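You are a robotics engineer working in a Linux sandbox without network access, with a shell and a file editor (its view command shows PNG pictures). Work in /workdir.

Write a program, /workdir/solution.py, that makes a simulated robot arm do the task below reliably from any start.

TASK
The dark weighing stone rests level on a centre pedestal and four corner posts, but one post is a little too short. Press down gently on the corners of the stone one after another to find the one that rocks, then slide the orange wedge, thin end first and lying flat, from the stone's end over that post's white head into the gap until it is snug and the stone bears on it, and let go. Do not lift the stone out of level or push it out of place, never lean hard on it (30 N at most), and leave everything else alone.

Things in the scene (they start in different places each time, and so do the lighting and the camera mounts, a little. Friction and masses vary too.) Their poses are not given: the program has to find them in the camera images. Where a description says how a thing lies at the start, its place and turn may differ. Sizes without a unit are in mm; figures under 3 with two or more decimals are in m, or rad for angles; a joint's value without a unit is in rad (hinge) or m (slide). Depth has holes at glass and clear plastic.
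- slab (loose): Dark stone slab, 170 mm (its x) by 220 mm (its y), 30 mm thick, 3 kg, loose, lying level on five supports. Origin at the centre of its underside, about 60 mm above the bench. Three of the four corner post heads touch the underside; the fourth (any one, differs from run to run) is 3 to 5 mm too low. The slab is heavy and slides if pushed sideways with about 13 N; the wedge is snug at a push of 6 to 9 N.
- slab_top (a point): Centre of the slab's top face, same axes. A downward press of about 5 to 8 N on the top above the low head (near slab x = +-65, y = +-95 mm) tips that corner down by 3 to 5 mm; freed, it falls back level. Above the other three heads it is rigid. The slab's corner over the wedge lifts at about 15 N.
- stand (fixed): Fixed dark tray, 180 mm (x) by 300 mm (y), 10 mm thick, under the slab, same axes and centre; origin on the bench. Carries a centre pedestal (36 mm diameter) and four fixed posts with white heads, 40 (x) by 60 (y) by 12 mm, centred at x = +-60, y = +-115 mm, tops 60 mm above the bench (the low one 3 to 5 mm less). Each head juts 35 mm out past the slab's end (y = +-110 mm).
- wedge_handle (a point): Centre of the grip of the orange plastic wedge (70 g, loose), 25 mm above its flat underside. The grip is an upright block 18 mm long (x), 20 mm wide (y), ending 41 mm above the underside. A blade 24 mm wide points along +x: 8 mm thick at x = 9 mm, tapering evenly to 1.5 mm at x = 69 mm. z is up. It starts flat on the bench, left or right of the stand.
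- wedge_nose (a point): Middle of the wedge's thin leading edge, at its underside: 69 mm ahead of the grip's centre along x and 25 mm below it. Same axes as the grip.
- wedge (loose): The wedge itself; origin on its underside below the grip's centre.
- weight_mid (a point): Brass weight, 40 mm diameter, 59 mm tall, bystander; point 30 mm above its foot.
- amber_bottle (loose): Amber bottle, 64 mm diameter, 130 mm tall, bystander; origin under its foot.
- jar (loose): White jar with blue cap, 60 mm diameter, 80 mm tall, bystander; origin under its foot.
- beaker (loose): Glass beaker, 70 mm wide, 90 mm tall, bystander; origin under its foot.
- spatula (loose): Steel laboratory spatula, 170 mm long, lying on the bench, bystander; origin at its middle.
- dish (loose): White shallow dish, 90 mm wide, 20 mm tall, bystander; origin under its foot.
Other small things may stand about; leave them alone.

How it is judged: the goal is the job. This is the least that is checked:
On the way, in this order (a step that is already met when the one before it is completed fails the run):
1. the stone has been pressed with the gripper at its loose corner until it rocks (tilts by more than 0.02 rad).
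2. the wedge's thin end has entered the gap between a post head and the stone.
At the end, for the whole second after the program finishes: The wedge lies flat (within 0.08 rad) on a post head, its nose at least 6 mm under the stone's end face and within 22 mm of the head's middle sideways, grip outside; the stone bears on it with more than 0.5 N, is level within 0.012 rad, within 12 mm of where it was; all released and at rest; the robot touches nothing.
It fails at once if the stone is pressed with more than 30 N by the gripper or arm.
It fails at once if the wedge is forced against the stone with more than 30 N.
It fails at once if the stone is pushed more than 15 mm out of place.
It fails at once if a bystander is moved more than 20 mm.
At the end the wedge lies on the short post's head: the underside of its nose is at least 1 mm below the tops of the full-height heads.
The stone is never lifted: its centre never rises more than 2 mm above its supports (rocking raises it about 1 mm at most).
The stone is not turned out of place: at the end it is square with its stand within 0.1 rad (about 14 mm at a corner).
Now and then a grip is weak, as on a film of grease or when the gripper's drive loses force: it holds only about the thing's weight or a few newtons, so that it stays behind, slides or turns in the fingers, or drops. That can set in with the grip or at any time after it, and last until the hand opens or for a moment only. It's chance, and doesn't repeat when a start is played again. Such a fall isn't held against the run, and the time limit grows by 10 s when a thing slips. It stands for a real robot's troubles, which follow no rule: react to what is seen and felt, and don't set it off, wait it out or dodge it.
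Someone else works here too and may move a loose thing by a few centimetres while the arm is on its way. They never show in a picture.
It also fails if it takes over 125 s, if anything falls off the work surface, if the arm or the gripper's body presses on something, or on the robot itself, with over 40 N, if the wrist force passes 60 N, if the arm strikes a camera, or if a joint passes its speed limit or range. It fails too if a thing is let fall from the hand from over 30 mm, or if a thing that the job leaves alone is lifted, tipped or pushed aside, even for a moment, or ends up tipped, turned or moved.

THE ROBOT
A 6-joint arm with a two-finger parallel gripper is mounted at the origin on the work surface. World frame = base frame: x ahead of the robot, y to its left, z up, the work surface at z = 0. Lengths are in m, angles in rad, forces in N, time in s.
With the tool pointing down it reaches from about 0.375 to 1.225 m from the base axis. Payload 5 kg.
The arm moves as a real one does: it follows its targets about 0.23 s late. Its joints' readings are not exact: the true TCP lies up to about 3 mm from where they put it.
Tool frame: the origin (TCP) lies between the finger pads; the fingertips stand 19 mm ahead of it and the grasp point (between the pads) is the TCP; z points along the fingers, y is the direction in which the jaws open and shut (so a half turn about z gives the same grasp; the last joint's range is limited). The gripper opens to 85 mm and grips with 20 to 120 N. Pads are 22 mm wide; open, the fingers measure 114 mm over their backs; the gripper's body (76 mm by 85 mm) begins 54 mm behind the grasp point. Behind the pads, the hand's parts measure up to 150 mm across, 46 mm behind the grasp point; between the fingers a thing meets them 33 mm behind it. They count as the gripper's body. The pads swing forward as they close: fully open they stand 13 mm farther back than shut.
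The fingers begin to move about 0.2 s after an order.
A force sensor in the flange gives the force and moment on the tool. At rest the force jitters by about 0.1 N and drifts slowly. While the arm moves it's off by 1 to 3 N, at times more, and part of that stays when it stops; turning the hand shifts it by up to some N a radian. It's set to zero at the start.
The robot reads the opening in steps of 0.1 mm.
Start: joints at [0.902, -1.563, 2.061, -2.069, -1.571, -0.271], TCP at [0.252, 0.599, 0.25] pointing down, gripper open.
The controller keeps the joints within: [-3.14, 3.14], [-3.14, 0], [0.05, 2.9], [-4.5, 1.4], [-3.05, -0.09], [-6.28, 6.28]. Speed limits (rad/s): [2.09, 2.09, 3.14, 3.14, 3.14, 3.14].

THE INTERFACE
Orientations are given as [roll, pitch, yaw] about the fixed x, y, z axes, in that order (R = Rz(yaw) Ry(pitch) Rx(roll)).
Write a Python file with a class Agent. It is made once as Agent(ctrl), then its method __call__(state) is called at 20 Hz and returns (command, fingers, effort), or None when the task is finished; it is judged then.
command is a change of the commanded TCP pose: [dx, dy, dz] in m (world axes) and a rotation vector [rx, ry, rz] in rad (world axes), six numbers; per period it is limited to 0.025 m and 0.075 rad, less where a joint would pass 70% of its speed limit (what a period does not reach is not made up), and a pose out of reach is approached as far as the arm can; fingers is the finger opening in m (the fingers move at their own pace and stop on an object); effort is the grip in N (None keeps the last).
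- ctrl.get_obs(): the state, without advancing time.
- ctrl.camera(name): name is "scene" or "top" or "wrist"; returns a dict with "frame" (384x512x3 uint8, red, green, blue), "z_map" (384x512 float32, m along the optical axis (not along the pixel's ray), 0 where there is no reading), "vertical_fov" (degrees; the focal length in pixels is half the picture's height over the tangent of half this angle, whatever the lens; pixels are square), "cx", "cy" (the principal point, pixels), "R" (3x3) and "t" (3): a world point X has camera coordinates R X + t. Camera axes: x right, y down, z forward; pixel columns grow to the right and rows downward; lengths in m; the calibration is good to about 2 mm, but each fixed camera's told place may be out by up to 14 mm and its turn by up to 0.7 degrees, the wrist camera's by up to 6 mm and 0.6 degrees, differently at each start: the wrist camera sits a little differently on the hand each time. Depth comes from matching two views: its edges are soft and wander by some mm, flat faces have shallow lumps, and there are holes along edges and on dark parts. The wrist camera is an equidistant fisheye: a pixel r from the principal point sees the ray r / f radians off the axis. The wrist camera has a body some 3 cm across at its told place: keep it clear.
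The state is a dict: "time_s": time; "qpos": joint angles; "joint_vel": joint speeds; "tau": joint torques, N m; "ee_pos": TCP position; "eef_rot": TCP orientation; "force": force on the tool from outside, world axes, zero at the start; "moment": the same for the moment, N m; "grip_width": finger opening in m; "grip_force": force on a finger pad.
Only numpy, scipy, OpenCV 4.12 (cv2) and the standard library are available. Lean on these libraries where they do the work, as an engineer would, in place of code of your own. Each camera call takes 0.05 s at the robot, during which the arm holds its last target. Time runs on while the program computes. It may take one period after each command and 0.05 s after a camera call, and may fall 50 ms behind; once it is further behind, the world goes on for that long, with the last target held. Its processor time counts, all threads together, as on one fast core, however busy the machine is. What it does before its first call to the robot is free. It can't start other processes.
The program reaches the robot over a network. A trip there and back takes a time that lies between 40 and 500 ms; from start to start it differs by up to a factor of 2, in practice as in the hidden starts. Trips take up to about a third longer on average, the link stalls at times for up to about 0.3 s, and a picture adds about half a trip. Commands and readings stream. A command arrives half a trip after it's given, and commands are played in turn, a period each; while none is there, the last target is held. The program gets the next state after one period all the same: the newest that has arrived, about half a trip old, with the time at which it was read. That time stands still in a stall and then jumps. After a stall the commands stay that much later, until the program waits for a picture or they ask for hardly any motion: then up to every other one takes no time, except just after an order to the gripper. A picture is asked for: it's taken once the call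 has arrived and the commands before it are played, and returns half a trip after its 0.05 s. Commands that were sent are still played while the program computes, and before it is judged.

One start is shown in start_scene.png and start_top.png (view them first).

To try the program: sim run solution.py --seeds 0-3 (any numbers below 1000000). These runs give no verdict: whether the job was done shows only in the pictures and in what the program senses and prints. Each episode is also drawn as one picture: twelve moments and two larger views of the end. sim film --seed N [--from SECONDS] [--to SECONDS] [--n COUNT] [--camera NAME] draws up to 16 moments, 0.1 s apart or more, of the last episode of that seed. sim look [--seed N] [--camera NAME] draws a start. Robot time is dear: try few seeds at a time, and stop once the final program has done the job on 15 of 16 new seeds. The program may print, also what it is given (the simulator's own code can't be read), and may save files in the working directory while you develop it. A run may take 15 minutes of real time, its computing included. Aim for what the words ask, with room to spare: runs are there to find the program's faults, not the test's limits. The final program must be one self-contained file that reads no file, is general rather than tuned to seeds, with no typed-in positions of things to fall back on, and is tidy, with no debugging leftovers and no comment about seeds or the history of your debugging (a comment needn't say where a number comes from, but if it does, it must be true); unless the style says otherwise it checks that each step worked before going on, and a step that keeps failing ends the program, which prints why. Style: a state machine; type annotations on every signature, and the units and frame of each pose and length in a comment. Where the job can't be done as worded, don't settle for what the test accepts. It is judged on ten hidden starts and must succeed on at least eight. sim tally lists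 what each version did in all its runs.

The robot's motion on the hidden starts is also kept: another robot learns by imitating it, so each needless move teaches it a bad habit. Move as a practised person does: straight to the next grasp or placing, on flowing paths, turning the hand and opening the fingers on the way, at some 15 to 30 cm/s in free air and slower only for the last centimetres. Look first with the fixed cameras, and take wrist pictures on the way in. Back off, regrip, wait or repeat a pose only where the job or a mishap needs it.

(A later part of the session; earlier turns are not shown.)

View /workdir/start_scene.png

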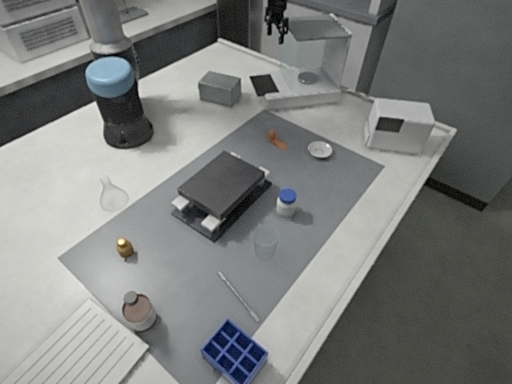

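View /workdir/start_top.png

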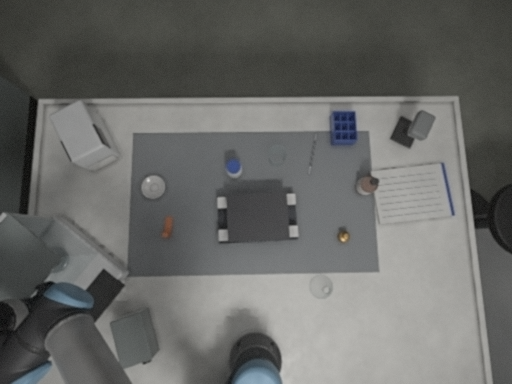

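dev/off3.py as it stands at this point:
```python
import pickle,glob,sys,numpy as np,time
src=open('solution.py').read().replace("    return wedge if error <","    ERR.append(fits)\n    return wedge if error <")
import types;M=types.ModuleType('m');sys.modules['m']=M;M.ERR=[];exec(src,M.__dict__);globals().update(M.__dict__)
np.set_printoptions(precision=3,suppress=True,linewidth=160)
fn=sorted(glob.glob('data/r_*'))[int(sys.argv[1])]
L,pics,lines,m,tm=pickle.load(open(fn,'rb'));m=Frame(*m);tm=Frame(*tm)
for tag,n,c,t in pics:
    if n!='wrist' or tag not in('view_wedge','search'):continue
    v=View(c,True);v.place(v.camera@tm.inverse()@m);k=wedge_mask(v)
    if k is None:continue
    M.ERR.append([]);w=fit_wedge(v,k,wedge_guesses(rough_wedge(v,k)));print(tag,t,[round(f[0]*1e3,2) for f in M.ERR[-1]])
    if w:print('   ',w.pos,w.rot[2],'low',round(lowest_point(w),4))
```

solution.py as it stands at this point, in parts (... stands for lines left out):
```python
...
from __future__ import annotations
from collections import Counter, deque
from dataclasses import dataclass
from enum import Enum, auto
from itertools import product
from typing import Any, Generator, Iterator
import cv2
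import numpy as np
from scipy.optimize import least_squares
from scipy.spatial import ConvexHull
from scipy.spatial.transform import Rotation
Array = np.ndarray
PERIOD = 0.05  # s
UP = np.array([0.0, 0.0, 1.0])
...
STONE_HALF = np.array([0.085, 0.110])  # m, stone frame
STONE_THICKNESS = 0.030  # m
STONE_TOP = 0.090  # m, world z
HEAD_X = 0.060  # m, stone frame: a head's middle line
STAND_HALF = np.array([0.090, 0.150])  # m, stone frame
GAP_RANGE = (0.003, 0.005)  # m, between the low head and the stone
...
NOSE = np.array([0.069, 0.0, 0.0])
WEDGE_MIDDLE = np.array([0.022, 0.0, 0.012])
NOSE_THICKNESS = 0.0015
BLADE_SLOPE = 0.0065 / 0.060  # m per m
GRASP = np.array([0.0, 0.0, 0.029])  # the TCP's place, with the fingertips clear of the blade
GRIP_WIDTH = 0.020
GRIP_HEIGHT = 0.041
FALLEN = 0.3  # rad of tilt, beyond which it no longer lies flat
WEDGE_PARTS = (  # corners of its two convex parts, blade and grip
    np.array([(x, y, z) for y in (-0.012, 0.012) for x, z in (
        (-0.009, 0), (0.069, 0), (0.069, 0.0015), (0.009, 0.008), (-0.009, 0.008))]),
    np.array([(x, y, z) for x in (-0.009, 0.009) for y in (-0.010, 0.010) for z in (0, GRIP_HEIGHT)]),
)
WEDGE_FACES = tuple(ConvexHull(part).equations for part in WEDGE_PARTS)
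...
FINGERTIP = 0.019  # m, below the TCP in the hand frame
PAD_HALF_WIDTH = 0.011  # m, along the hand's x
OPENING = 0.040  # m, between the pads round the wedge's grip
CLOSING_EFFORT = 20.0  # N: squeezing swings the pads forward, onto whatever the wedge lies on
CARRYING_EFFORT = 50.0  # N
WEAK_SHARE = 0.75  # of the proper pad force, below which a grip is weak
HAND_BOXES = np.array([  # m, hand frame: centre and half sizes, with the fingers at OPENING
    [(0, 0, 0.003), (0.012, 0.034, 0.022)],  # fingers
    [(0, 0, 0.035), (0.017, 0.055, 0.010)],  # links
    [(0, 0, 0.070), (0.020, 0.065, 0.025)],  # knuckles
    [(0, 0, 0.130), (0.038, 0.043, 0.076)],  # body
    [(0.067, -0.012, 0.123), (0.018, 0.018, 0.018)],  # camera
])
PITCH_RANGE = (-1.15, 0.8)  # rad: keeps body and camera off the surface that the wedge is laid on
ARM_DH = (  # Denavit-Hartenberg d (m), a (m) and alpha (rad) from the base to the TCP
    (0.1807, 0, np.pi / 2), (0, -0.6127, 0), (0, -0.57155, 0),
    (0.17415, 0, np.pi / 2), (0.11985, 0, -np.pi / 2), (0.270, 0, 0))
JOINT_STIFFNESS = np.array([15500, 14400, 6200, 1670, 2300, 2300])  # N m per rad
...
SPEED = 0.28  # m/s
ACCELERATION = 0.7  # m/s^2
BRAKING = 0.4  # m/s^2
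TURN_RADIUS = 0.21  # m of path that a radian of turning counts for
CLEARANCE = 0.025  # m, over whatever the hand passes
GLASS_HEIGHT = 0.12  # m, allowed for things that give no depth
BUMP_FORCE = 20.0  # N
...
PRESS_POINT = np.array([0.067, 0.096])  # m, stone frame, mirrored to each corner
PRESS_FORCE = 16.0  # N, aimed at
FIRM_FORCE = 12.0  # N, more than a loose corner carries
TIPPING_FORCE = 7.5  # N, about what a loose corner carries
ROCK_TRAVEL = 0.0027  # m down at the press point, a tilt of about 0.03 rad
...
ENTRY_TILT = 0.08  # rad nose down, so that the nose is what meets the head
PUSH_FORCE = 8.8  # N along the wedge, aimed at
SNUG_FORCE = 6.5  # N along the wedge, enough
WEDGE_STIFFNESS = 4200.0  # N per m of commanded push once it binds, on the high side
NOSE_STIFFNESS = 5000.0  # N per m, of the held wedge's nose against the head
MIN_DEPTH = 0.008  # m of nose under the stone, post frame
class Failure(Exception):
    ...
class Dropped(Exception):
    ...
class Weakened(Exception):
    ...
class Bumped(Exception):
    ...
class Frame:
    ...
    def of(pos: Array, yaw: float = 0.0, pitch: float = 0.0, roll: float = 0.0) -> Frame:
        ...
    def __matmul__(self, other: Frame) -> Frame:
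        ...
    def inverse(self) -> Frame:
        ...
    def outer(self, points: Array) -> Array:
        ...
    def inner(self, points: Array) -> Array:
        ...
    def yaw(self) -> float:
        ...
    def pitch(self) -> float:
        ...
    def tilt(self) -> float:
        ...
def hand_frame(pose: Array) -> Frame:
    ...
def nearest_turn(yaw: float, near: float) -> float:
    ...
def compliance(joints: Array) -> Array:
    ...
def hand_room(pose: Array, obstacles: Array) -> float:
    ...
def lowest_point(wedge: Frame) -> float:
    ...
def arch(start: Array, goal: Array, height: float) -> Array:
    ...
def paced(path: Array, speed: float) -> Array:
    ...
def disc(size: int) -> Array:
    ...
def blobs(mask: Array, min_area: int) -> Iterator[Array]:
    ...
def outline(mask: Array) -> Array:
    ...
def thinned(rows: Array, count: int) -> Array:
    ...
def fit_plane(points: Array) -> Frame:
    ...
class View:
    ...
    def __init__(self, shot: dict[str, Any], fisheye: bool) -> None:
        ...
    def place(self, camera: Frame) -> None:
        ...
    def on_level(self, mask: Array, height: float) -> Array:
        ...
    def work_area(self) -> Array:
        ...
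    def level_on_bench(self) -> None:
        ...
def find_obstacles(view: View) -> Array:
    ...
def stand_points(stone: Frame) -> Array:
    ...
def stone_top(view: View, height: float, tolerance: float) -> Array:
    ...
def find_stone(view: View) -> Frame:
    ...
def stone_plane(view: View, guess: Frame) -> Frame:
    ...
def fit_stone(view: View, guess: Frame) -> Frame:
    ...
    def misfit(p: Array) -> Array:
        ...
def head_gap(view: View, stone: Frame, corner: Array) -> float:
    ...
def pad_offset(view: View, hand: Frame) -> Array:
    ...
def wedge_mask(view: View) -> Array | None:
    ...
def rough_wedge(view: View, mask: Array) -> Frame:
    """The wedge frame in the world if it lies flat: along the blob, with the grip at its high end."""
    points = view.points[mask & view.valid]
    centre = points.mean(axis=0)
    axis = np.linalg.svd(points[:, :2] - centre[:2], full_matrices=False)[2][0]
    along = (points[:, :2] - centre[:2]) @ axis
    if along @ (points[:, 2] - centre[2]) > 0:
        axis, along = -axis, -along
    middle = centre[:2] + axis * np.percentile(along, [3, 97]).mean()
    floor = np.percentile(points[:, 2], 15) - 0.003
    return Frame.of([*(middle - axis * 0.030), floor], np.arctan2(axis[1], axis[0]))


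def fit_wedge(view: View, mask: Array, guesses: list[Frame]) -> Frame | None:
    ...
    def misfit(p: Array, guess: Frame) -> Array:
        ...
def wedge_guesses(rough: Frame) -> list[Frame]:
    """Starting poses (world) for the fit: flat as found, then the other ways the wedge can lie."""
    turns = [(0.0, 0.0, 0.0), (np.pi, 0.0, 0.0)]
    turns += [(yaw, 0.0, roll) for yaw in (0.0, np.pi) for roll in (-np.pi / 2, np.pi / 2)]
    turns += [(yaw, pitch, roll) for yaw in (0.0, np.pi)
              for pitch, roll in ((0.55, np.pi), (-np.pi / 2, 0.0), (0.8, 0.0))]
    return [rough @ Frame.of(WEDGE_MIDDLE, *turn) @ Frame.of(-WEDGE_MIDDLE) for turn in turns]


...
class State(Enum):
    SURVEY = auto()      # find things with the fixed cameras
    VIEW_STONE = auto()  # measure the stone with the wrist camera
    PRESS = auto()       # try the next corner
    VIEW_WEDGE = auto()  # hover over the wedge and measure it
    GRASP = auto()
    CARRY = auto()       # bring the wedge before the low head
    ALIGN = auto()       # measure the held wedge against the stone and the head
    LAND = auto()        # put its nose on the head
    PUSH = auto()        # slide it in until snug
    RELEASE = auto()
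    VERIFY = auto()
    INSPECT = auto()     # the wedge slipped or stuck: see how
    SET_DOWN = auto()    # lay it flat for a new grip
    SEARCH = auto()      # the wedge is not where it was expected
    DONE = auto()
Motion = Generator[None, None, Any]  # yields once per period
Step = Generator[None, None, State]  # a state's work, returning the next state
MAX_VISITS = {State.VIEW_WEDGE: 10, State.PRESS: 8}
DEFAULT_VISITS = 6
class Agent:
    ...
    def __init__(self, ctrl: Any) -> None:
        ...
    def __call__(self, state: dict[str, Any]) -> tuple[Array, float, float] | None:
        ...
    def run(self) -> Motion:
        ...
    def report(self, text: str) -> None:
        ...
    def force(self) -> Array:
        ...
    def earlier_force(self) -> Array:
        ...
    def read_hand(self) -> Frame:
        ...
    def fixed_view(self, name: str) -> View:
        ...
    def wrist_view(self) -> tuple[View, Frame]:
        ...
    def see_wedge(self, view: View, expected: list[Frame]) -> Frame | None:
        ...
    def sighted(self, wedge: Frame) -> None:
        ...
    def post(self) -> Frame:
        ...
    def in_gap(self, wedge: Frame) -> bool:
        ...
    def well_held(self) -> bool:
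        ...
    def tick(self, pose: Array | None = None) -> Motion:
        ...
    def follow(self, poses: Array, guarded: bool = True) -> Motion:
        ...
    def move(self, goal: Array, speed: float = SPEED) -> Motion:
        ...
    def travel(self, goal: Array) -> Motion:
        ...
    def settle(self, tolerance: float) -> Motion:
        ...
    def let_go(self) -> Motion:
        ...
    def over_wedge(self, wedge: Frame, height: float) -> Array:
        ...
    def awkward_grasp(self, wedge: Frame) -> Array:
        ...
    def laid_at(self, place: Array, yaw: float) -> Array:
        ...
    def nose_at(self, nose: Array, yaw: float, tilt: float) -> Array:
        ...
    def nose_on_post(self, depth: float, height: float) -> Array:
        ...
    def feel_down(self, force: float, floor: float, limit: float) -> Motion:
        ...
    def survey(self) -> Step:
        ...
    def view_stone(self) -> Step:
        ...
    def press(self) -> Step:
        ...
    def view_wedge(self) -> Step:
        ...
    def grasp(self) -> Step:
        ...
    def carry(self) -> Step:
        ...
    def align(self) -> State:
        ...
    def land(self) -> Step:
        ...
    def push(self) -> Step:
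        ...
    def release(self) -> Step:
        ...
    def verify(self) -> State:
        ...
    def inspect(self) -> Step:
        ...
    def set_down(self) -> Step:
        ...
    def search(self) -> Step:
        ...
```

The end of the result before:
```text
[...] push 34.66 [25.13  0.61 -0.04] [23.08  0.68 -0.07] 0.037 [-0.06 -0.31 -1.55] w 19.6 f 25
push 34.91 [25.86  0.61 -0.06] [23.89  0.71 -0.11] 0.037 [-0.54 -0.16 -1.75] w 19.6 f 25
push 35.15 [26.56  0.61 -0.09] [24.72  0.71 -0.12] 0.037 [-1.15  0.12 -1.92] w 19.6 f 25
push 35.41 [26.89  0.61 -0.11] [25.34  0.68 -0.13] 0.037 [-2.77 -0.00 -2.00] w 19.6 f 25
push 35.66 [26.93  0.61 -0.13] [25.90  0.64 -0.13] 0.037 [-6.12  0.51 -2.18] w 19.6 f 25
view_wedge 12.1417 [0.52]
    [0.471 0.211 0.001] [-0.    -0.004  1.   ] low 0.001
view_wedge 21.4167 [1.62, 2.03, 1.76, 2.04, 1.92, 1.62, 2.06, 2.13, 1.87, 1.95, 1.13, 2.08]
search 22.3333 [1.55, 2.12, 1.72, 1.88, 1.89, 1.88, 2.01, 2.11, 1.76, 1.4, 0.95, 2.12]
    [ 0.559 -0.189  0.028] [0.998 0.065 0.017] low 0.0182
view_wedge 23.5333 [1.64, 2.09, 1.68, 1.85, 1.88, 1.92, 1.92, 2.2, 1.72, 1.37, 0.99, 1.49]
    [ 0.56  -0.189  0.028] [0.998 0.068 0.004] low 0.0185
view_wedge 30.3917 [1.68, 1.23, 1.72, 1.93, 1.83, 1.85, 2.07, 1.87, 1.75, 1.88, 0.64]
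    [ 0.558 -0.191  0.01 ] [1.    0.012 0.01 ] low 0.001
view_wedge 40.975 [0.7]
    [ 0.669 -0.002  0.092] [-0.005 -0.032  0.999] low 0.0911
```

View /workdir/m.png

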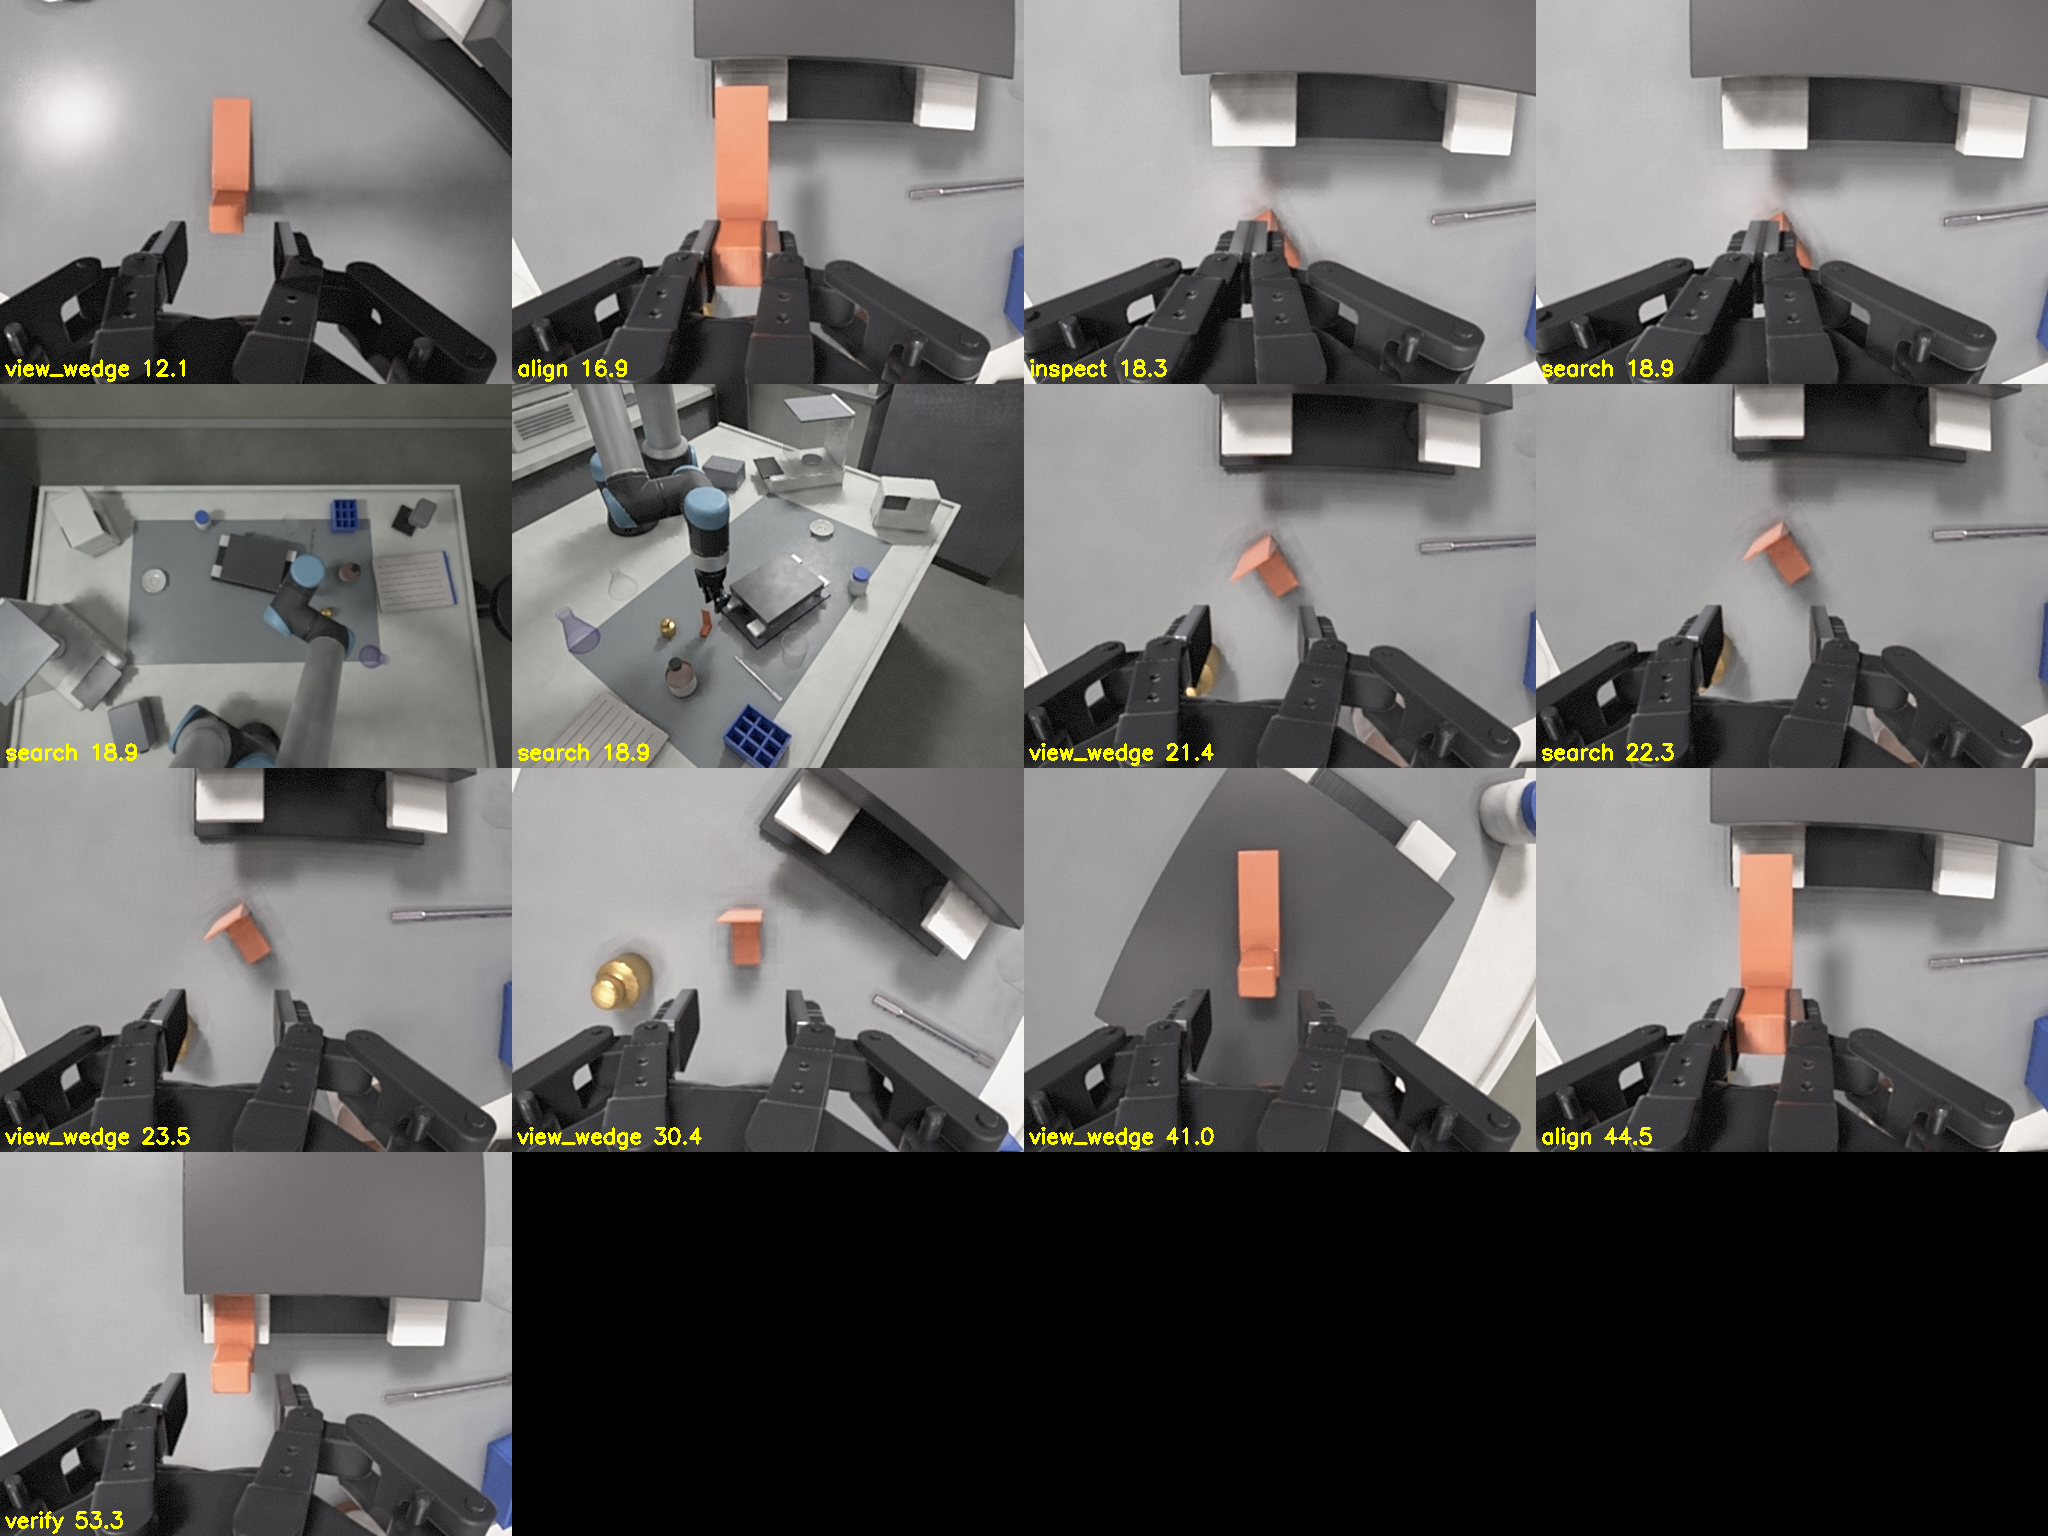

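```bash
cd /workdir; python3 - <<'E'
s=open('solution.py').read()
def rep(a,b):
    global s
    assert s.count(a)==1,(s.count(a),a)
    s=s.replace(a,b)
rep("    floor = np.percentile(points[:, 2], 15) - 0.003\n","""    around = (cv2.dilate(mask.astype(np.uint8), disc(15)) > 0) & view.valid
    floor = np.percentile(view.points[around][:, 2], 10)
""")
rep("    return [rough @ Frame.of(WEDGE_MIDDLE, *turn) @ Frame.of(-WEDGE_MIDDLE) for turn in turns]","""    guesses = [rough @ Frame.of(WEDGE_MIDDLE, *turn) @ Frame.of(-WEDGE_MIDDLE) for turn in turns]
    return [Frame.of(UP * (rough.pos[2] - lowest_point(guess))) @ guess for guess in guesses]""")
open('solution.py','w').write(s)
E
for i in -2 -3 -4 -6 -7; do python3 dev/off3.py $i; done; sed -n '/^class State/,$p' solution.py
```

```text
view_wedge 14.9833 [0.56]
    [ 0.509 -0.301  0.002] [-0.003 -0.012  1.   ] low 0.0017
view_wedge 20.55 [0.53]
    [ 0.501 -0.163  0.013] [ 0.011 -0.938  0.345] low 0.0016
view_wedge 12.1417 [0.52]
    [0.471 0.211 0.001] [-0.    -0.004  1.   ] low 0.001
view_wedge 21.4167 [1.62, 2.02, 2.15, 2.05, 1.92, 1.14, 1.97, 2.12, 1.63, 1.94, 0.6]
    [ 0.557 -0.191  0.011] [0.999 0.033 0.006] low 0.0011
search 22.3333 [1.55, 1.77, 1.94, 1.72, 1.79, 1.52, 2.03, 1.88, 1.54, 1.8, 0.55]
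    [ 0.557 -0.191  0.01 ] [0.999 0.035 0.009] low 0.0009
view_wedge 23.5333 [1.64, 1.68, 1.68, 1.86, 1.83, 1.78, 1.48, 1.96, 1.64, 1.37, 0.62]
    [ 0.557 -0.191  0.01 ] [0.999 0.034 0.012] low 0.0009
view_wedge 30.3917 [1.86, 1.69, 1.72, 1.93, 1.79, 1.74, 2.06, 1.98, 1.77, 1.33, 0.64]
    [ 0.558 -0.191  0.01 ] [1.    0.011 0.01 ] low 0.001
view_wedge 40.975 [0.7]
    [ 0.669 -0.002  0.092] [-0.005 -0.032  0.999] low 0.0911
view_wedge 11.8667 [0.57]
    [0.468 0.324 0.001] [-0.004 -0.005  1.   ] low 0.0007
view_wedge 18.325 [1.19, 1.74, 2.05, 0.62]
    [0.451 0.305 0.013] [ 0.048  0.999 -0.023] low 0.0003
view_wedge 30.8583 [0.66]
    [0.516 0.04  0.091] [0.007 0.002 1.   ] low 0.0908
view_wedge 11.8667 [0.57]
    [0.468 0.324 0.001] [-0.004 -0.005  1.   ] low 0.0007
view_wedge 33.5833 [1.76, 2.2, 1.92, 2.04, 1.34, 1.38, 2.13, 1.99, 1.83, 2.11, 0.5]
    [ 0.432 -0.169  0.01 ] [0.999 0.031 0.007] low 0.0009
view_wedge 43.5333 [0.8, 1.67, 1.96, 0.8, 1.67, 1.97, 1.9, 1.97, 1.14, 2.03, 1.67, 2.15]
    [0.52  0.042 0.091] [ 0.005 -0.038  0.999] low 0.0905
view_wedge 12.1417 [0.52]
    [0.471 0.211 0.001] [-0.    -0.004  1.   ] low 0.001
view_wedge 21.1333 [2.04, 2.2, 1.97, 1.92, 2.09, 1.44, 1.93, 1.82, 1.9, 2.25, 0.63]
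    [ 0.554 -0.19   0.01 ] [1.    0.028 0.01 ] low 0.0009
search 22.025 [2.08, 2.17, 2.16, 2.09, 1.73, 2.02, 2.22, 1.84, 1.97, 2.08, 0.77, 2.03]
    [ 0.554 -0.19   0.01 ] [0.999 0.035 0.011] low 0.0009
view_wedge 23.225 [1.86, 2.07, 2.03, 1.87, 1.54, 1.37, 1.99, 1.93, 1.86, 2.05, 0.73, 2.19]
    [ 0.554 -0.19   0.01 ] [1.    0.023 0.005] low 0.0011
class State(Enum):
    SURVEY = auto()      # find things with the fixed cameras
    VIEW_STONE = auto()  # measure the stone with the wrist camera
    PRESS = auto()       # try the next corner
    VIEW_WEDGE = auto()  # hover over the wedge and measure it
    GRASP = auto()
    CARRY = auto()       # bring the wedge before the low head
    ALIGN = auto()       # measure the held wedge against the stone and the head
    LAND = auto()        # put its nose on the head
    PUSH = auto()        # slide it in until snug
    RELEASE = auto()
    VERIFY = auto()
    INSPECT = auto()     # the wedge slipped or stuck: see how
    SET_DOWN = auto()    # lay it flat for a new grip
    SEARCH = auto()      # the wedge is not where it was expected
    DONE = auto()


Motion = Generator[None, None, Any]  # yields once per period
Step = Generator[None, None, State]  # a state's work, returning the next state
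MAX_VISITS = {State.VIEW_WEDGE: 10, State.PRESS: 8}
DEFAULT_VISITS = 6


class Agent:
    """Runs the states one after another and streams the commanded hand pose."""

    def __init__(self, ctrl: Any) -> None:
        self.ctrl = ctrl
        self.obs: dict[str, Any] = {}
        self.forces: deque[Array] = deque(maxlen=16)  # N, world axes: the latest readings
        self.pose = np.zeros(5)  # commanded hand pose
        self.sent = hand_frame(self.pose)  # world: the hand frame that the controller aims at
        self.opening = 0.0  # m, commanded
        self.effort = CLOSING_EFFORT  # N, commanded
        self.holding = False
        self.pad_force = 0.0  # N, the most that the present grip has had
        self.weak_for = 0.0  # s since the pads lost their force
        self.told_mount = Frame.of(np.zeros(3))  # wrist camera in the hand frame, as told
        self.mount = self.told_mount  # the same, calibrated
        self.obstacles = np.empty((0, 3))  # m, world
        self.stone = Frame.of(np.zeros(3))  # world
        self.touched = False  # whether the stone's height is known by touch
        self.corners: deque[Array] = deque()  # signs of stone x and y; the first is the one at hand
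        self.gap = float(np.mean(GAP_RANGE))  # m, over the low head
        self.wedge = Frame.of(np.zeros(3))  # world, where last seen
        self.wedge_flat = True  # whether it is known to lie flat there
        self.source = self.wedge  # world, where it was last picked up
        self.held = Frame.of(-GRASP)  # the wedge in the hand frame
        self.free_force = np.zeros(3)  # N, world axes: the reading with the wedge touching nothing
        self.state = State.SURVEY
        self.machine = self.run()

    def __call__(self, state: dict[str, Any]) -> tuple[Array, float, float] | None:
        if not self.obs:
            self.pose = np.r_[state["ee_pos"], state["eef_rot"][2], 0.0]
            self.sent = hand_frame(self.pose)
            self.opening = state["grip_width"]
        self.obs = state
        self.forces.append(np.array(state["force"]))
        try:
            next(self.machine)
        except StopIteration:
            return None
        before, self.sent = self.sent, hand_frame(self.pose)
        turn = Rotation.from_matrix(self.sent.rot @ before.rot.T).as_rotvec()
        return np.r_[self.sent.pos - before.pos, turn], self.opening, self.effort

    def run(self) -> Motion:
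        visits: Counter[State] = Counter()
        try:
            while self.state is not State.DONE:
                visits[self.state] += 1
                if visits[self.state] > MAX_VISITS.get(self.state, DEFAULT_VISITS):
                    raise Failure(f"{self.state.name} keeps failing")
                try:
                    step: Step | State = getattr(self, self.state.name.lower())()
                    self.state = step if isinstance(step, State) else (yield from step)
                except Dropped:
                    self.report("the wedge left the fingers")
                    self.holding = False
                    self.state = State.SEARCH
                except Weakened:
                    self.report("the grip has gone weak")
                    self.state = State.INSPECT
                except Bumped:
                    self.report(f"bumped into something during {self.state.name}")
                    back = np.r_[self.obs["ee_pos"] + UP * 0.03, self.pose[3:]]
                    yield from self.follow(np.linspace(self.pose, back, 5), guarded=False)
                    yield from self.settle(0.002)
                    if self.state is State.GRASP:
                        self.state = State.VIEW_WEDGE
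                    elif self.holding:
                        self.state = State.INSPECT
        except Failure as failure:
            self.report(f"giving up: {failure}")

    def report(self, text: str) -> None:
        print(f"{self.obs['time_s']:5.1f} s  {text}")

    # ------------------------------------------------------------ sensing

    def force(self) -> Array:
        """The force on the tool (N, world axes), lightly smoothed."""
        return np.mean(list(self.forces)[-2:], axis=0)

    def earlier_force(self) -> Array:
        """The force on the tool (N, world axes) about half a second ago."""
        return np.median(list(self.forces)[:11], axis=0)

    def read_hand(self) -> Frame:
        """The hand frame in the world by the newest reading."""
        return Frame.of(self.obs["ee_pos"], *self.obs["eef_rot"][::-1]) @ Frame.of(np.zeros(3), roll=np.pi)

    def fixed_view(self, name: str) -> View:
        view = View(self.ctrl.camera(name), fisheye=False)
        view.level_on_bench()
        return view

    def wrist_view(self) -> tuple[View, Frame]:
        """A wrist picture, and the hand frame in the world at the moment it was taken."""
        view = View(self.ctrl.camera("wrist"), fisheye=True)
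        hand = view.camera @ self.told_mount.inverse()
        view.place(hand @ self.mount)
        return view, hand

    def see_wedge(self, view: View, expected: list[Frame]) -> Frame | None:
        """The wedge frame in the world from a wrist picture, trying the expected poses first."""
        mask = wedge_mask(view)
        if mask is None:
            return None
        return fit_wedge(view, mask, expected + wedge_guesses(rough_wedge(view, mask)))

    def sighted(self, wedge: Frame) -> None:
        """Note the wedge frame in the world."""
        self.wedge, self.wedge_flat = wedge, wedge.tilt < FALLEN

    def post(self) -> Frame:
        """The post frame in the world."""
        corner = self.corners[0]
        origin = [corner[0] * HEAD_X, corner[1] * STONE_HALF[1], -STONE_THICKNESS - self.gap]
        return self.stone @ Frame.of(origin, -corner[1] * np.pi / 2)

    def in_gap(self, wedge: Frame) -> bool:
        """Whether a wedge (world) is far enough under the stone to stay there by itself."""
        depth, side, height = self.post().inner(wedge.outer(NOSE))
        return bool(0.004 < depth < 0.05 and abs(side) < 0.02 and abs(height) < 0.008 and wedge.tilt < 0.25)

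    def well_held(self) -> bool:
        """Whether the grip is firm and the wedge sits near its proper place in the fingers."""
        slid = np.linalg.norm(self.held.outer(GRASP))  # m
        return bool(slid < 0.008 and self.held.tilt < 0.12 and self.obs["grip_force"] > WEAK_SHARE * self.effort)

    # ------------------------------------------------------------ moving

    def tick(self, pose: Array | None = None) -> Motion:
        """Command a hand pose (or keep the last) for one period, watching the grip."""
        if pose is not None:
            self.pose = np.array(pose)
        yield
        if not self.holding:
            return
        if self.obs["grip_width"] < 0.7 * GRIP_WIDTH:
            raise Dropped
        self.pad_force = max(self.pad_force, min(self.obs["grip_force"], self.effort))
        self.weak_for = self.weak_for + PERIOD if self.obs["grip_force"] < WEAK_SHARE * self.pad_force else 0.0
        if self.weak_for > 0.18 and self.state in (State.CARRY, State.LAND, State.PUSH):
            raise Weakened

    def follow(self, poses: Array, guarded: bool = True) -> Motion:
        """Command hand poses, one per period; if guarded, a sudden force is a bump."""
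        for pose in poses:
            yield from self.tick(pose)
            if guarded and np.linalg.norm(self.force() - self.earlier_force()) > BUMP_FORCE:
                raise Bumped

    def move(self, goal: Array, speed: float = SPEED) -> Motion:
        """Straight to a hand pose at up to a speed (m/s)."""
        yield from self.follow(paced(np.array([self.pose, goal]), speed))

    def travel(self, goal: Array) -> Motion:
        """To a hand pose over whatever stands on the way.

        Once the hand has lifted off, a held wedge is gripped firmly and empty fingers are opened.
        """
        line = goal[:2] - self.pose[:2]
        offsets = self.obstacles[:, :2] - self.pose[:2]
        along = np.clip(offsets @ line / max(line @ line, 1e-9), 0, 1)
        apart = np.linalg.norm(offsets - along[:, None] * line, axis=1)
        radius, hang = 0.06, FINGERTIP  # m, about and below the TCP
        if self.holding:
            radius = 0.09
            hang = max(pose[2] - lowest_point(hand_frame(pose) @ self.held) for pose in (self.pose, goal))
        height = CLEARANCE + max(self.obstacles[apart < radius, 2].max(initial=0.0) + hang,
                                 self.obstacles[apart < 0.11, 2].max(initial=0.0) - 0.04)
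        poses = paced(arch(self.pose, goal, height), SPEED)
        yield from self.follow(poses[:5])
        if self.holding:
            self.effort = CARRYING_EFFORT
        else:
            self.opening = OPENING
        yield from self.follow(poses[5:])

    def settle(self, tolerance: float) -> Motion:
        """Wait until the TCP reads within a tolerance (m) of its command.

        If it comes to rest short of that, the controller has cut a command, which is then made up.
        """
        for _ in range(3):
            for _ in range(30):
                if np.linalg.norm(self.obs["ee_pos"] - self.pose[:3]) < tolerance:
                    return
                yield from self.tick()
            self.sent = self.read_hand()
        raise Failure("the arm does not reach its target")

    def let_go(self) -> Motion:
        self.holding = False
        self.opening = OPENING
        for _ in range(60):
            yield from self.tick()
            if self.obs["grip_width"] > GRIP_WIDTH + 0.006:
                return
        raise Failure("the fingers do not open")

    def over_wedge(self, wedge: Frame, height: float) -> Array:
        """The upright hand pose at a height (m) above the grasp of a wedge (world)."""
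        return np.r_[wedge.outer(GRASP) + UP * height, nearest_turn(wedge.yaw, self.pose[3]), 0.0]

    def awkward_grasp(self, wedge: Frame) -> Array:
        """A hand pose on a fallen or hemmed-in wedge (world), for taking it to the stone's top.

        The jaws close along a level axis of the wedge. Room for the hand counts most, and next
        how nearly pitching the hand afterwards lays the wedge flat.
        """
        steepest = max(0.35, np.abs(wedge.rot[2, :2]).min())
        yaws = [nearest_turn(np.arctan2(y, x) + quarter, self.pose[3])
                for x, y, z in wedge.rot.T[:2] if abs(z) <= steepest for quarter in (-np.pi / 2, np.pi / 2)]
        options = []
        for yaw, lean in product(yaws, (0.0, 0.25, -0.25, 0.5, -0.5, 0.8, -0.8)):
            top = Frame.of(np.zeros(3), yaw, lean).inner(wedge.rot[:, 2])
            blade_in_way = wedge.rot[2, 0] > 0.7 and top[2] < 0.45  # it stands on end: take the blade itself
            place = wedge.outer([0.05, 0.0, 0.002] if blade_in_way else [0.0, 0.0, 0.032])
            below = FINGERTIP * np.cos(lean) + PAD_HALF_WIDTH * abs(np.sin(lean))  # m, TCP to lowest corner
            place[2] = max(place[2], lowest_point(wedge) + below + 0.001)
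            pose = np.r_[place, yaw, lean]
            flat = -np.arctan2(top[0], top[2])  # rad, the pitch that lays it flat
            effort = (20 * abs(flat - np.clip(flat, *PITCH_RANGE)) + 10 * blade_in_way
                      + 2 * abs(flat) + abs(yaw - self.pose[3]))
            options.append((-min(hand_room(pose, self.obstacles), 0.005), effort, pose))
        return min(options, key=lambda option: option[:2])[2]

    def laid_at(self, place: Array, yaw: float) -> Array:
        """The hand pose at a yaw (rad, world) that holds the wedge flat just over a place (m, world)."""
        top = self.held.rot[:, 2]
        pitch = np.clip(-np.arctan2(top[0], top[2]), *PITCH_RANGE)
        pose = np.r_[np.zeros(3), nearest_turn(yaw, self.pose[3]), pitch]
        wedge = hand_frame(pose) @ self.held
        pose[:3] = place - np.r_[wedge.pos[:2], min(lowest_point(wedge) - 0.002, -FINGERTIP - 0.008)]
        return pose

    def nose_at(self, nose: Array, yaw: float, tilt: float) -> Array:
< truncated lines 299-336 >
...elf.obstacles = standing[np.linalg.norm(standing[:, :2] - rough.pos[:2], axis=1) > 0.03]
        shot = self.ctrl.camera("wrist")
        self.told_mount = self.mount = self.read_hand().inverse() @ Frame(shot["R"], shot["t"]).inverse()
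        side = np.sign(self.stone.inner(self.wedge.pos)[1])  # the round ends on the wedge's side
        self.corners = deque(np.array(c) for c in ((-1, -side), (1, -side), (1, side), (-1, side)))
        self.opening = 0.0
        yield from self.tick()
        return State.VIEW_STONE

    def view_stone(self) -> Step:
        """One picture of the whole stone, which also calibrates the wrist camera's mount."""
        yield from self.move(np.r_[self.stone.outer([-0.04, 0.0, 0.17]), self.stone.yaw, 0.0])
        view, hand = self.wrist_view()
        plane = stone_plane(view, self.stone)  # known to be level and at STONE_TOP
        height = STONE_TOP + plane.inner(view.camera.pos)[2]
        view.place(Frame(plane.rot.T @ view.camera.rot, np.r_[view.camera.pos[:2], height]))
        view.place(Frame.of(-hand.rot @ pad_offset(view, hand)) @ view.camera)
        self.mount = hand.inverse() @ view.camera
        stone = fit_stone(view, self.stone)
        shift = np.r_[(stone.pos - self.stone.pos)[:2], 0.0]  # the top camera's error
        self.stone, self.wedge = stone, Frame.of(shift) @ self.wedge
        others = self.obstacles + shift
        apart = (np.abs(stone.inner(others)[:, :2]) > STAND_HALF + 0.008).any(axis=1)
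        self.obstacles = np.vstack([others[apart], stand_points(stone)])
        return State.PRESS

    def press(self) -> Step:
        """Press a corner with the shut fingers until it proves firm or has rocked."""
        corner = self.corners[0]
        doubt = 0.0008 if self.touched else 0.0045  # m, in the stone's height
        spot = self.stone.outer(np.r_[corner * PRESS_POINT, FINGERTIP])
        goal = np.r_[spot + UP * doubt, self.stone.yaw, 0.0]
        yield from self.follow(paced(arch(self.pose, goal, spot[2] + 0.018), SPEED))

        for _ in range(240):
            yield from self.feel_down(PRESS_FORCE, spot[2] - doubt - 0.003, 0.003)
            free = self.earlier_force()
            if self.force()[2] - free[2] > 2.0 and self.obs["ee_pos"][2] < goal[2] + 0.001:
                break
        else:
            raise Failure("the fingers do not meet the stone")
        contact = np.array(self.obs["ee_pos"])  # m, world
        if not self.touched:
            error = Frame.of(UP * (contact[2] - spot[2]))
            self.stone, self.mount, self.touched = error @ self.stone, error @ self.mount, True

        for count in range(120):
            load, give = self.force()[2] - free[2], contact[2] - self.obs["ee_pos"][2]
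            if load > FIRM_FORCE:
                self.report(f"corner {corner} is firm: {load:.1f} N moves it {give * 1e3:.1f} mm")
                self.corners.rotate(-1)
                return State.PRESS
            if give > 0.0002 + max(load - 5.0, 0.0) * 0.00003:  # more than the fingertips yield
                break
            yield from self.feel_down(PRESS_FORCE + min(count * PERIOD, 4.0), contact[2] - 0.003, 0.003)
        else:
            raise Failure("a corner neither gives way nor takes the load")

        # The top face swings outwards as the corner goes down.
        swing = self.stone.rot @ np.r_[corner * [0.35, 0.2], -1.0]
        lean = compliance(self.obs["qpos"])[:, 2] * TIPPING_FORCE
        yield from self.move(np.r_[contact + swing * ROCK_TRAVEL - lean, self.pose[3:]], 0.005)
        for count in range(80):
            load, give = self.force()[2] - free[2], contact[2] - self.obs["ee_pos"][2]
            if give > 0.9 * ROCK_TRAVEL or load > FIRM_FORCE:
                break
            yield from self.tick(self.pose - np.r_[UP * 0.0004 * PERIOD * (count > 16), 0.0, 0.0])
        if give < 0.7 * ROCK_TRAVEL:
            self.report(f"corner {corner} gives only {give * 1e3:.1f} mm under {load:.1f} N")
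            self.corners.rotate(-1)
            return State.PRESS
        self.report(f"corner {corner} rocks: {load:.1f} N moves it {give * 1e3:.1f} mm")
        return State.VIEW_WEDGE

    def view_wedge(self) -> Step:
        if self.wedge_flat:
            goal = self.over_wedge(self.wedge, 0.06)
        else:  # high enough even if it stands on end
            goal = np.r_[self.wedge.outer(WEDGE_MIDDLE)[:2], lowest_point(self.wedge) + 0.125, self.pose[3], 0.0]
            goal[:3] = hand_frame(goal).outer([-0.025, 0.0, 0.0])  # seen ahead of the fingers
        while hand_room(goal, self.obstacles) < 0.005 and goal[2] < 0.2:
            goal[2] += 0.01
        if np.linalg.norm(goal[:2] - self.pose[:2]) < 0.03 and self.opening > 0:
            yield from self.move(goal)
        else:
            yield from self.travel(goal)
        view, _ = self.wrist_view()
        wedge = self.see_wedge(view, [self.wedge] if self.in_gap(self.wedge) else [])
        if wedge is None:
            self.report("the wedge is not below the hand")
            return State.SEARCH
        self.sighted(wedge)
        return State.GRASP

    def grasp(self) -> Step:
        wedged = self.in_gap(self.wedge)
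        goal = self.over_wedge(self.wedge, 0.0)
        awkward = not wedged and (not self.wedge_flat or hand_room(goal, self.obstacles) < 0.0)
        if awkward:
            self.report("the wedge is hemmed in" if self.wedge_flat else "the wedge has fallen over")
            goal = self.awkward_grasp(self.wedge)
            if hand_room(goal, self.obstacles) < -0.003:
                raise Failure("there is no room for the hand round the wedge")
            yield from self.move(np.r_[self.pose[:2], max(self.pose[2], 0.13), self.pose[3:]])
            yield from self.move(np.r_[goal[:2], self.pose[2], goal[3:]])
            yield from self.settle(0.002)
            yield from self.move(goal, 0.12)
        else:
            above = np.r_[goal[:2], self.pose[2], goal[3:]]
            s = np.linspace(0, 1, 30)[:, None]
            lined_up = goal + np.r_[UP * 0.035, 0.0, 0.0]  # the fingertips are still over the grip here
            bend = (1 - s) ** 2 * self.pose + 2 * s * (1 - s) * above + s ** 2 * lined_up
            yield from self.follow(paced(np.vstack([bend, goal]), 0.15))
        if wedged:
            yield from self.settle(0.00015)
        self.opening, self.effort = 0.0, CLOSING_EFFORT
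        narrow_for = 0.0  # s
        for count in range(60):
            # Begin the lift as the pads arrive, so that they do not press the wedge onto its support.
            rise = 0.0006 if 2 <= count < 7 and not wedged else 0.0  # m
            yield from self.tick(self.pose + np.r_[UP * rise, 0.0, 0.0])
            if self.obs["grip_width"] > GRIP_WIDTH + 0.005:
                self.free_force = self.force()
                continue
            narrow_for += PERIOD
            if self.obs["grip_force"] > WEAK_SHARE * self.effort or narrow_for > 0.5:
                break
        width, force = self.obs["grip_width"], self.obs["grip_force"]
        if abs(width - GRIP_WIDTH) > 0.0045 or force < WEAK_SHARE * self.effort:
            self.report(f"poor grip: {width * 1e3:.1f} mm wide with {force:.0f} N")
            yield from self.let_go()
            return State.VIEW_WEDGE
        self.holding, self.pad_force, self.weak_for = True, self.effort, 0.0
        self.source, self.held = self.wedge, self.read_hand().inverse() @ self.wedge
        if awkward:
            return State.SET_DOWN
        return State.ALIGN if wedged else State.CARRY

    def carry(self) -> Step:
        yield from self.travel(self.nose_on_post(-0.021, 0.024))
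        return State.ALIGN

    def align(self) -> State:
        view, hand = self.wrist_view()
        wedge = self.see_wedge(view, [hand @ self.held])
        if wedge is None:
            return State.INSPECT
        self.wedge, self.held = wedge, hand.inverse() @ wedge
        self.stone = fit_stone(view, self.stone)
        if self.in_gap(wedge):
            return State.PUSH
        self.gap = head_gap(view, self.stone, self.corners[0])
        self.report(f"gap {self.gap * 1e3:.1f} mm; the wedge sits {np.linalg.norm(self.held.outer(GRASP)) * 1e3:.1f} mm "
                    f"and {self.held.pitch:.3f} rad off in the fingers")
        return State.LAND if self.well_held() else State.SET_DOWN

    def land(self) -> Step:
        touch = self.nose_on_post(0.0, 0.0)[2]  # m, world: the TCP's height with the nose on the head
        yield from self.move(self.nose_on_post(-0.005, 0.0005), 0.08)
        for _ in range(100):
            yield from self.feel_down(10.0, touch - 0.002, 0.002)
            self.free_force = self.earlier_force()
            load, above = self.force()[2] - self.free_force[2], self.obs["ee_pos"][2] - touch
            if load > (1.0 if above < 0.0005 else 3.0) and above < 0.002:
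                above += load / NOSE_STIFFNESS
                self.held = Frame.of(-UP * above) @ self.held  # touch tells the nose's height best
                return State.PUSH
            if above < -0.0018:
                break
        self.report("the nose does not meet the head")
        return State.INSPECT

    def push(self) -> Step:
        """Slide in along the head, levelling the wedge on the way, until it takes the snug force."""
        post = self.post()
        start = self.read_hand() @ self.held
        first, side, raised = post.inner(start.outer(NOSE))  # m, post frame
        snug = (self.gap - NOSE_THICKNESS) / BLADE_SLOPE  # m, the depth at which it should bind
        level = max(first + 0.004, snug - 0.010)  # m, the depth by which it lies flat
        depth, trim, speed = first, 0.0, 0.0  # commanded nose x and extra z (m, post frame); m/s
        for _ in range(500):
            load = post.rot.T @ (self.force() - self.free_force)  # N, post axes
            wedge = self.read_hand() @ self.held
            reached = post.inner(wedge.outer(NOSE))[0]
            if -load[0] > SNUG_FORCE or depth > max(snug, first) + 0.010:
                break
            if depth < snug - 0.002 and -load[0] < 3.0:
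                speed = min(0.015, speed + 0.05 * PERIOD)
                limit = reached + 0.012
            else:  # lead the readings by no more than would bring the push to its aim
                speed = 0.004
                bend = (post.rot.T @ compliance(self.obs["qpos"]) @ post.rot @ load)[0]  # m, the arm's yield
                limit = reached - bend + (PUSH_FORCE + load[0]) / WEDGE_STIFFNESS
            depth += np.clip(limit - depth, 0.0, speed * PERIOD)
            trim += np.clip(load[2] - 0.3, -5, 5) * 0.00004 * PERIOD
            left = np.interp(depth, [first, level], [1.0, 0.0])
            nose = post.outer([depth, side, raised * left + trim])
            yield from self.tick(self.nose_at(nose, start.yaw, start.pitch * left))
        self.report(f"pushed with {-load[0]:.1f} N, {reached * 1e3:.1f} mm in (expected {snug * 1e3:.1f} mm)")
        if -load[0] < SNUG_FORCE or reached < MIN_DEPTH:
            return State.INSPECT
        self.wedge = wedge
        return State.RELEASE

    def release(self) -> Step:
        yield from self.let_go()
        yield from self.move(self.over_wedge(self.wedge, 0.06))
        return State.VERIFY

    def verify(self) -> State:
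        view, _ = self.wrist_view()
        wedge = self.see_wedge(view, [self.wedge])
        if wedge is None:
            return State.SEARCH
        self.sighted(wedge)
        plane = stone_plane(view, self.stone)
        depth, side, _ = self.post().inner(wedge.outer(NOSE))
        self.report(f"nose {depth * 1e3:.1f} mm in, {side * 1e3:.1f} mm off the middle, "
                    f"wedge tilted {wedge.tilt:.3f} rad, stone {plane.tilt:.3f} rad")
        if not self.in_gap(wedge) or depth < MIN_DEPTH or wedge.tilt > 0.06:
            return State.VIEW_WEDGE
        self.report("done")
        return State.DONE

    def inspect(self) -> Step:
        view, hand = self.wrist_view()
        wedge = self.see_wedge(view, [hand @ self.held])
        if wedge is not None:
            self.sighted(wedge)
            self.held = hand.inverse() @ wedge
            dropped = np.linalg.norm(self.held.outer(GRASP)) > 0.04
            stayed_behind = np.linalg.norm(wedge.pos - self.source.pos) < 0.005
            if dropped or stayed_behind or self.in_gap(wedge):
                self.report("the wedge has dropped" if dropped else "letting go for a new grip")
                yield from self.let_go()
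                return State.VIEW_WEDGE
        yield from self.tick()
        post = self.post()
        depth, side, height = post.inner((hand_frame(self.pose) @ self.held).outer(NOSE))
        if -0.015 < depth < 0.05 and abs(side) < 0.03 and height < 0.015:
            yield from self.move(self.pose - np.r_[post.rot[:, 0] * (depth + 0.015), 0.0, 0.0], 0.05)
            return State.SET_DOWN
        return State.CARRY if wedge is not None and self.well_held() else State.SET_DOWN

    def set_down(self) -> Step:
        """Lay the wedge flat, back where it came from if that is near, or else on the stone."""
        place = self.source.pos  # m, world
        goal = self.laid_at(place, self.source.yaw)
        if (self.source.tilt > 0.1 or self.held.rot[1, 1] < 0.9 or abs(goal[4]) > 0.6 or self.in_gap(self.source) or hand_room(goal, self.obstacles) < 0.005
                or np.linalg.norm((self.pose[:3] - place)[:2]) > np.linalg.norm((self.pose[:3] - self.stone.pos)[:2])):
            place = self.stone.pos
            goal = self.laid_at(place, self.pose[3])
        # Had it dropped on the way, the shut fingers would strike its grip: make sure of it from just above.
        yield from self.travel(np.r_[goal[:2], max(goal[2], place[2] + GRIP_HEIGHT + FINGERTIP + 0.004), goal[3:]])
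        yield from self.settle(0.004)
        yield from self.move(goal, 0.1)
        yield from self.settle(0.003)
        yield from self.let_go()
        laid = hand_frame(goal) @ self.held
        self.sighted(Frame.of(np.r_[laid.pos[:2], place[2]], laid.yaw))
        return State.VIEW_WEDGE

    def search(self) -> Step:
        """Look for the wedge with each camera in turn, then again from higher up."""
        self.opening = OPENING
        yield from self.tick()
        for _ in range(2):
            wedge = self.see_wedge(self.wrist_view()[0], [])
            if wedge is not None:
                self.sighted(wedge)
                return State.VIEW_WEDGE
            for name in ("top", "scene"):
                view = self.fixed_view(name)
                mask = wedge_mask(view)
                if mask is not None:
                    self.wedge, self.wedge_flat = rough_wedge(view, mask), False
                    return State.VIEW_WEDGE
            yield from self.move(np.r_[self.pose[:2], 0.28, self.pose[3], 0.0])
        raise Failure("the wedge is nowhere to be seen")
```

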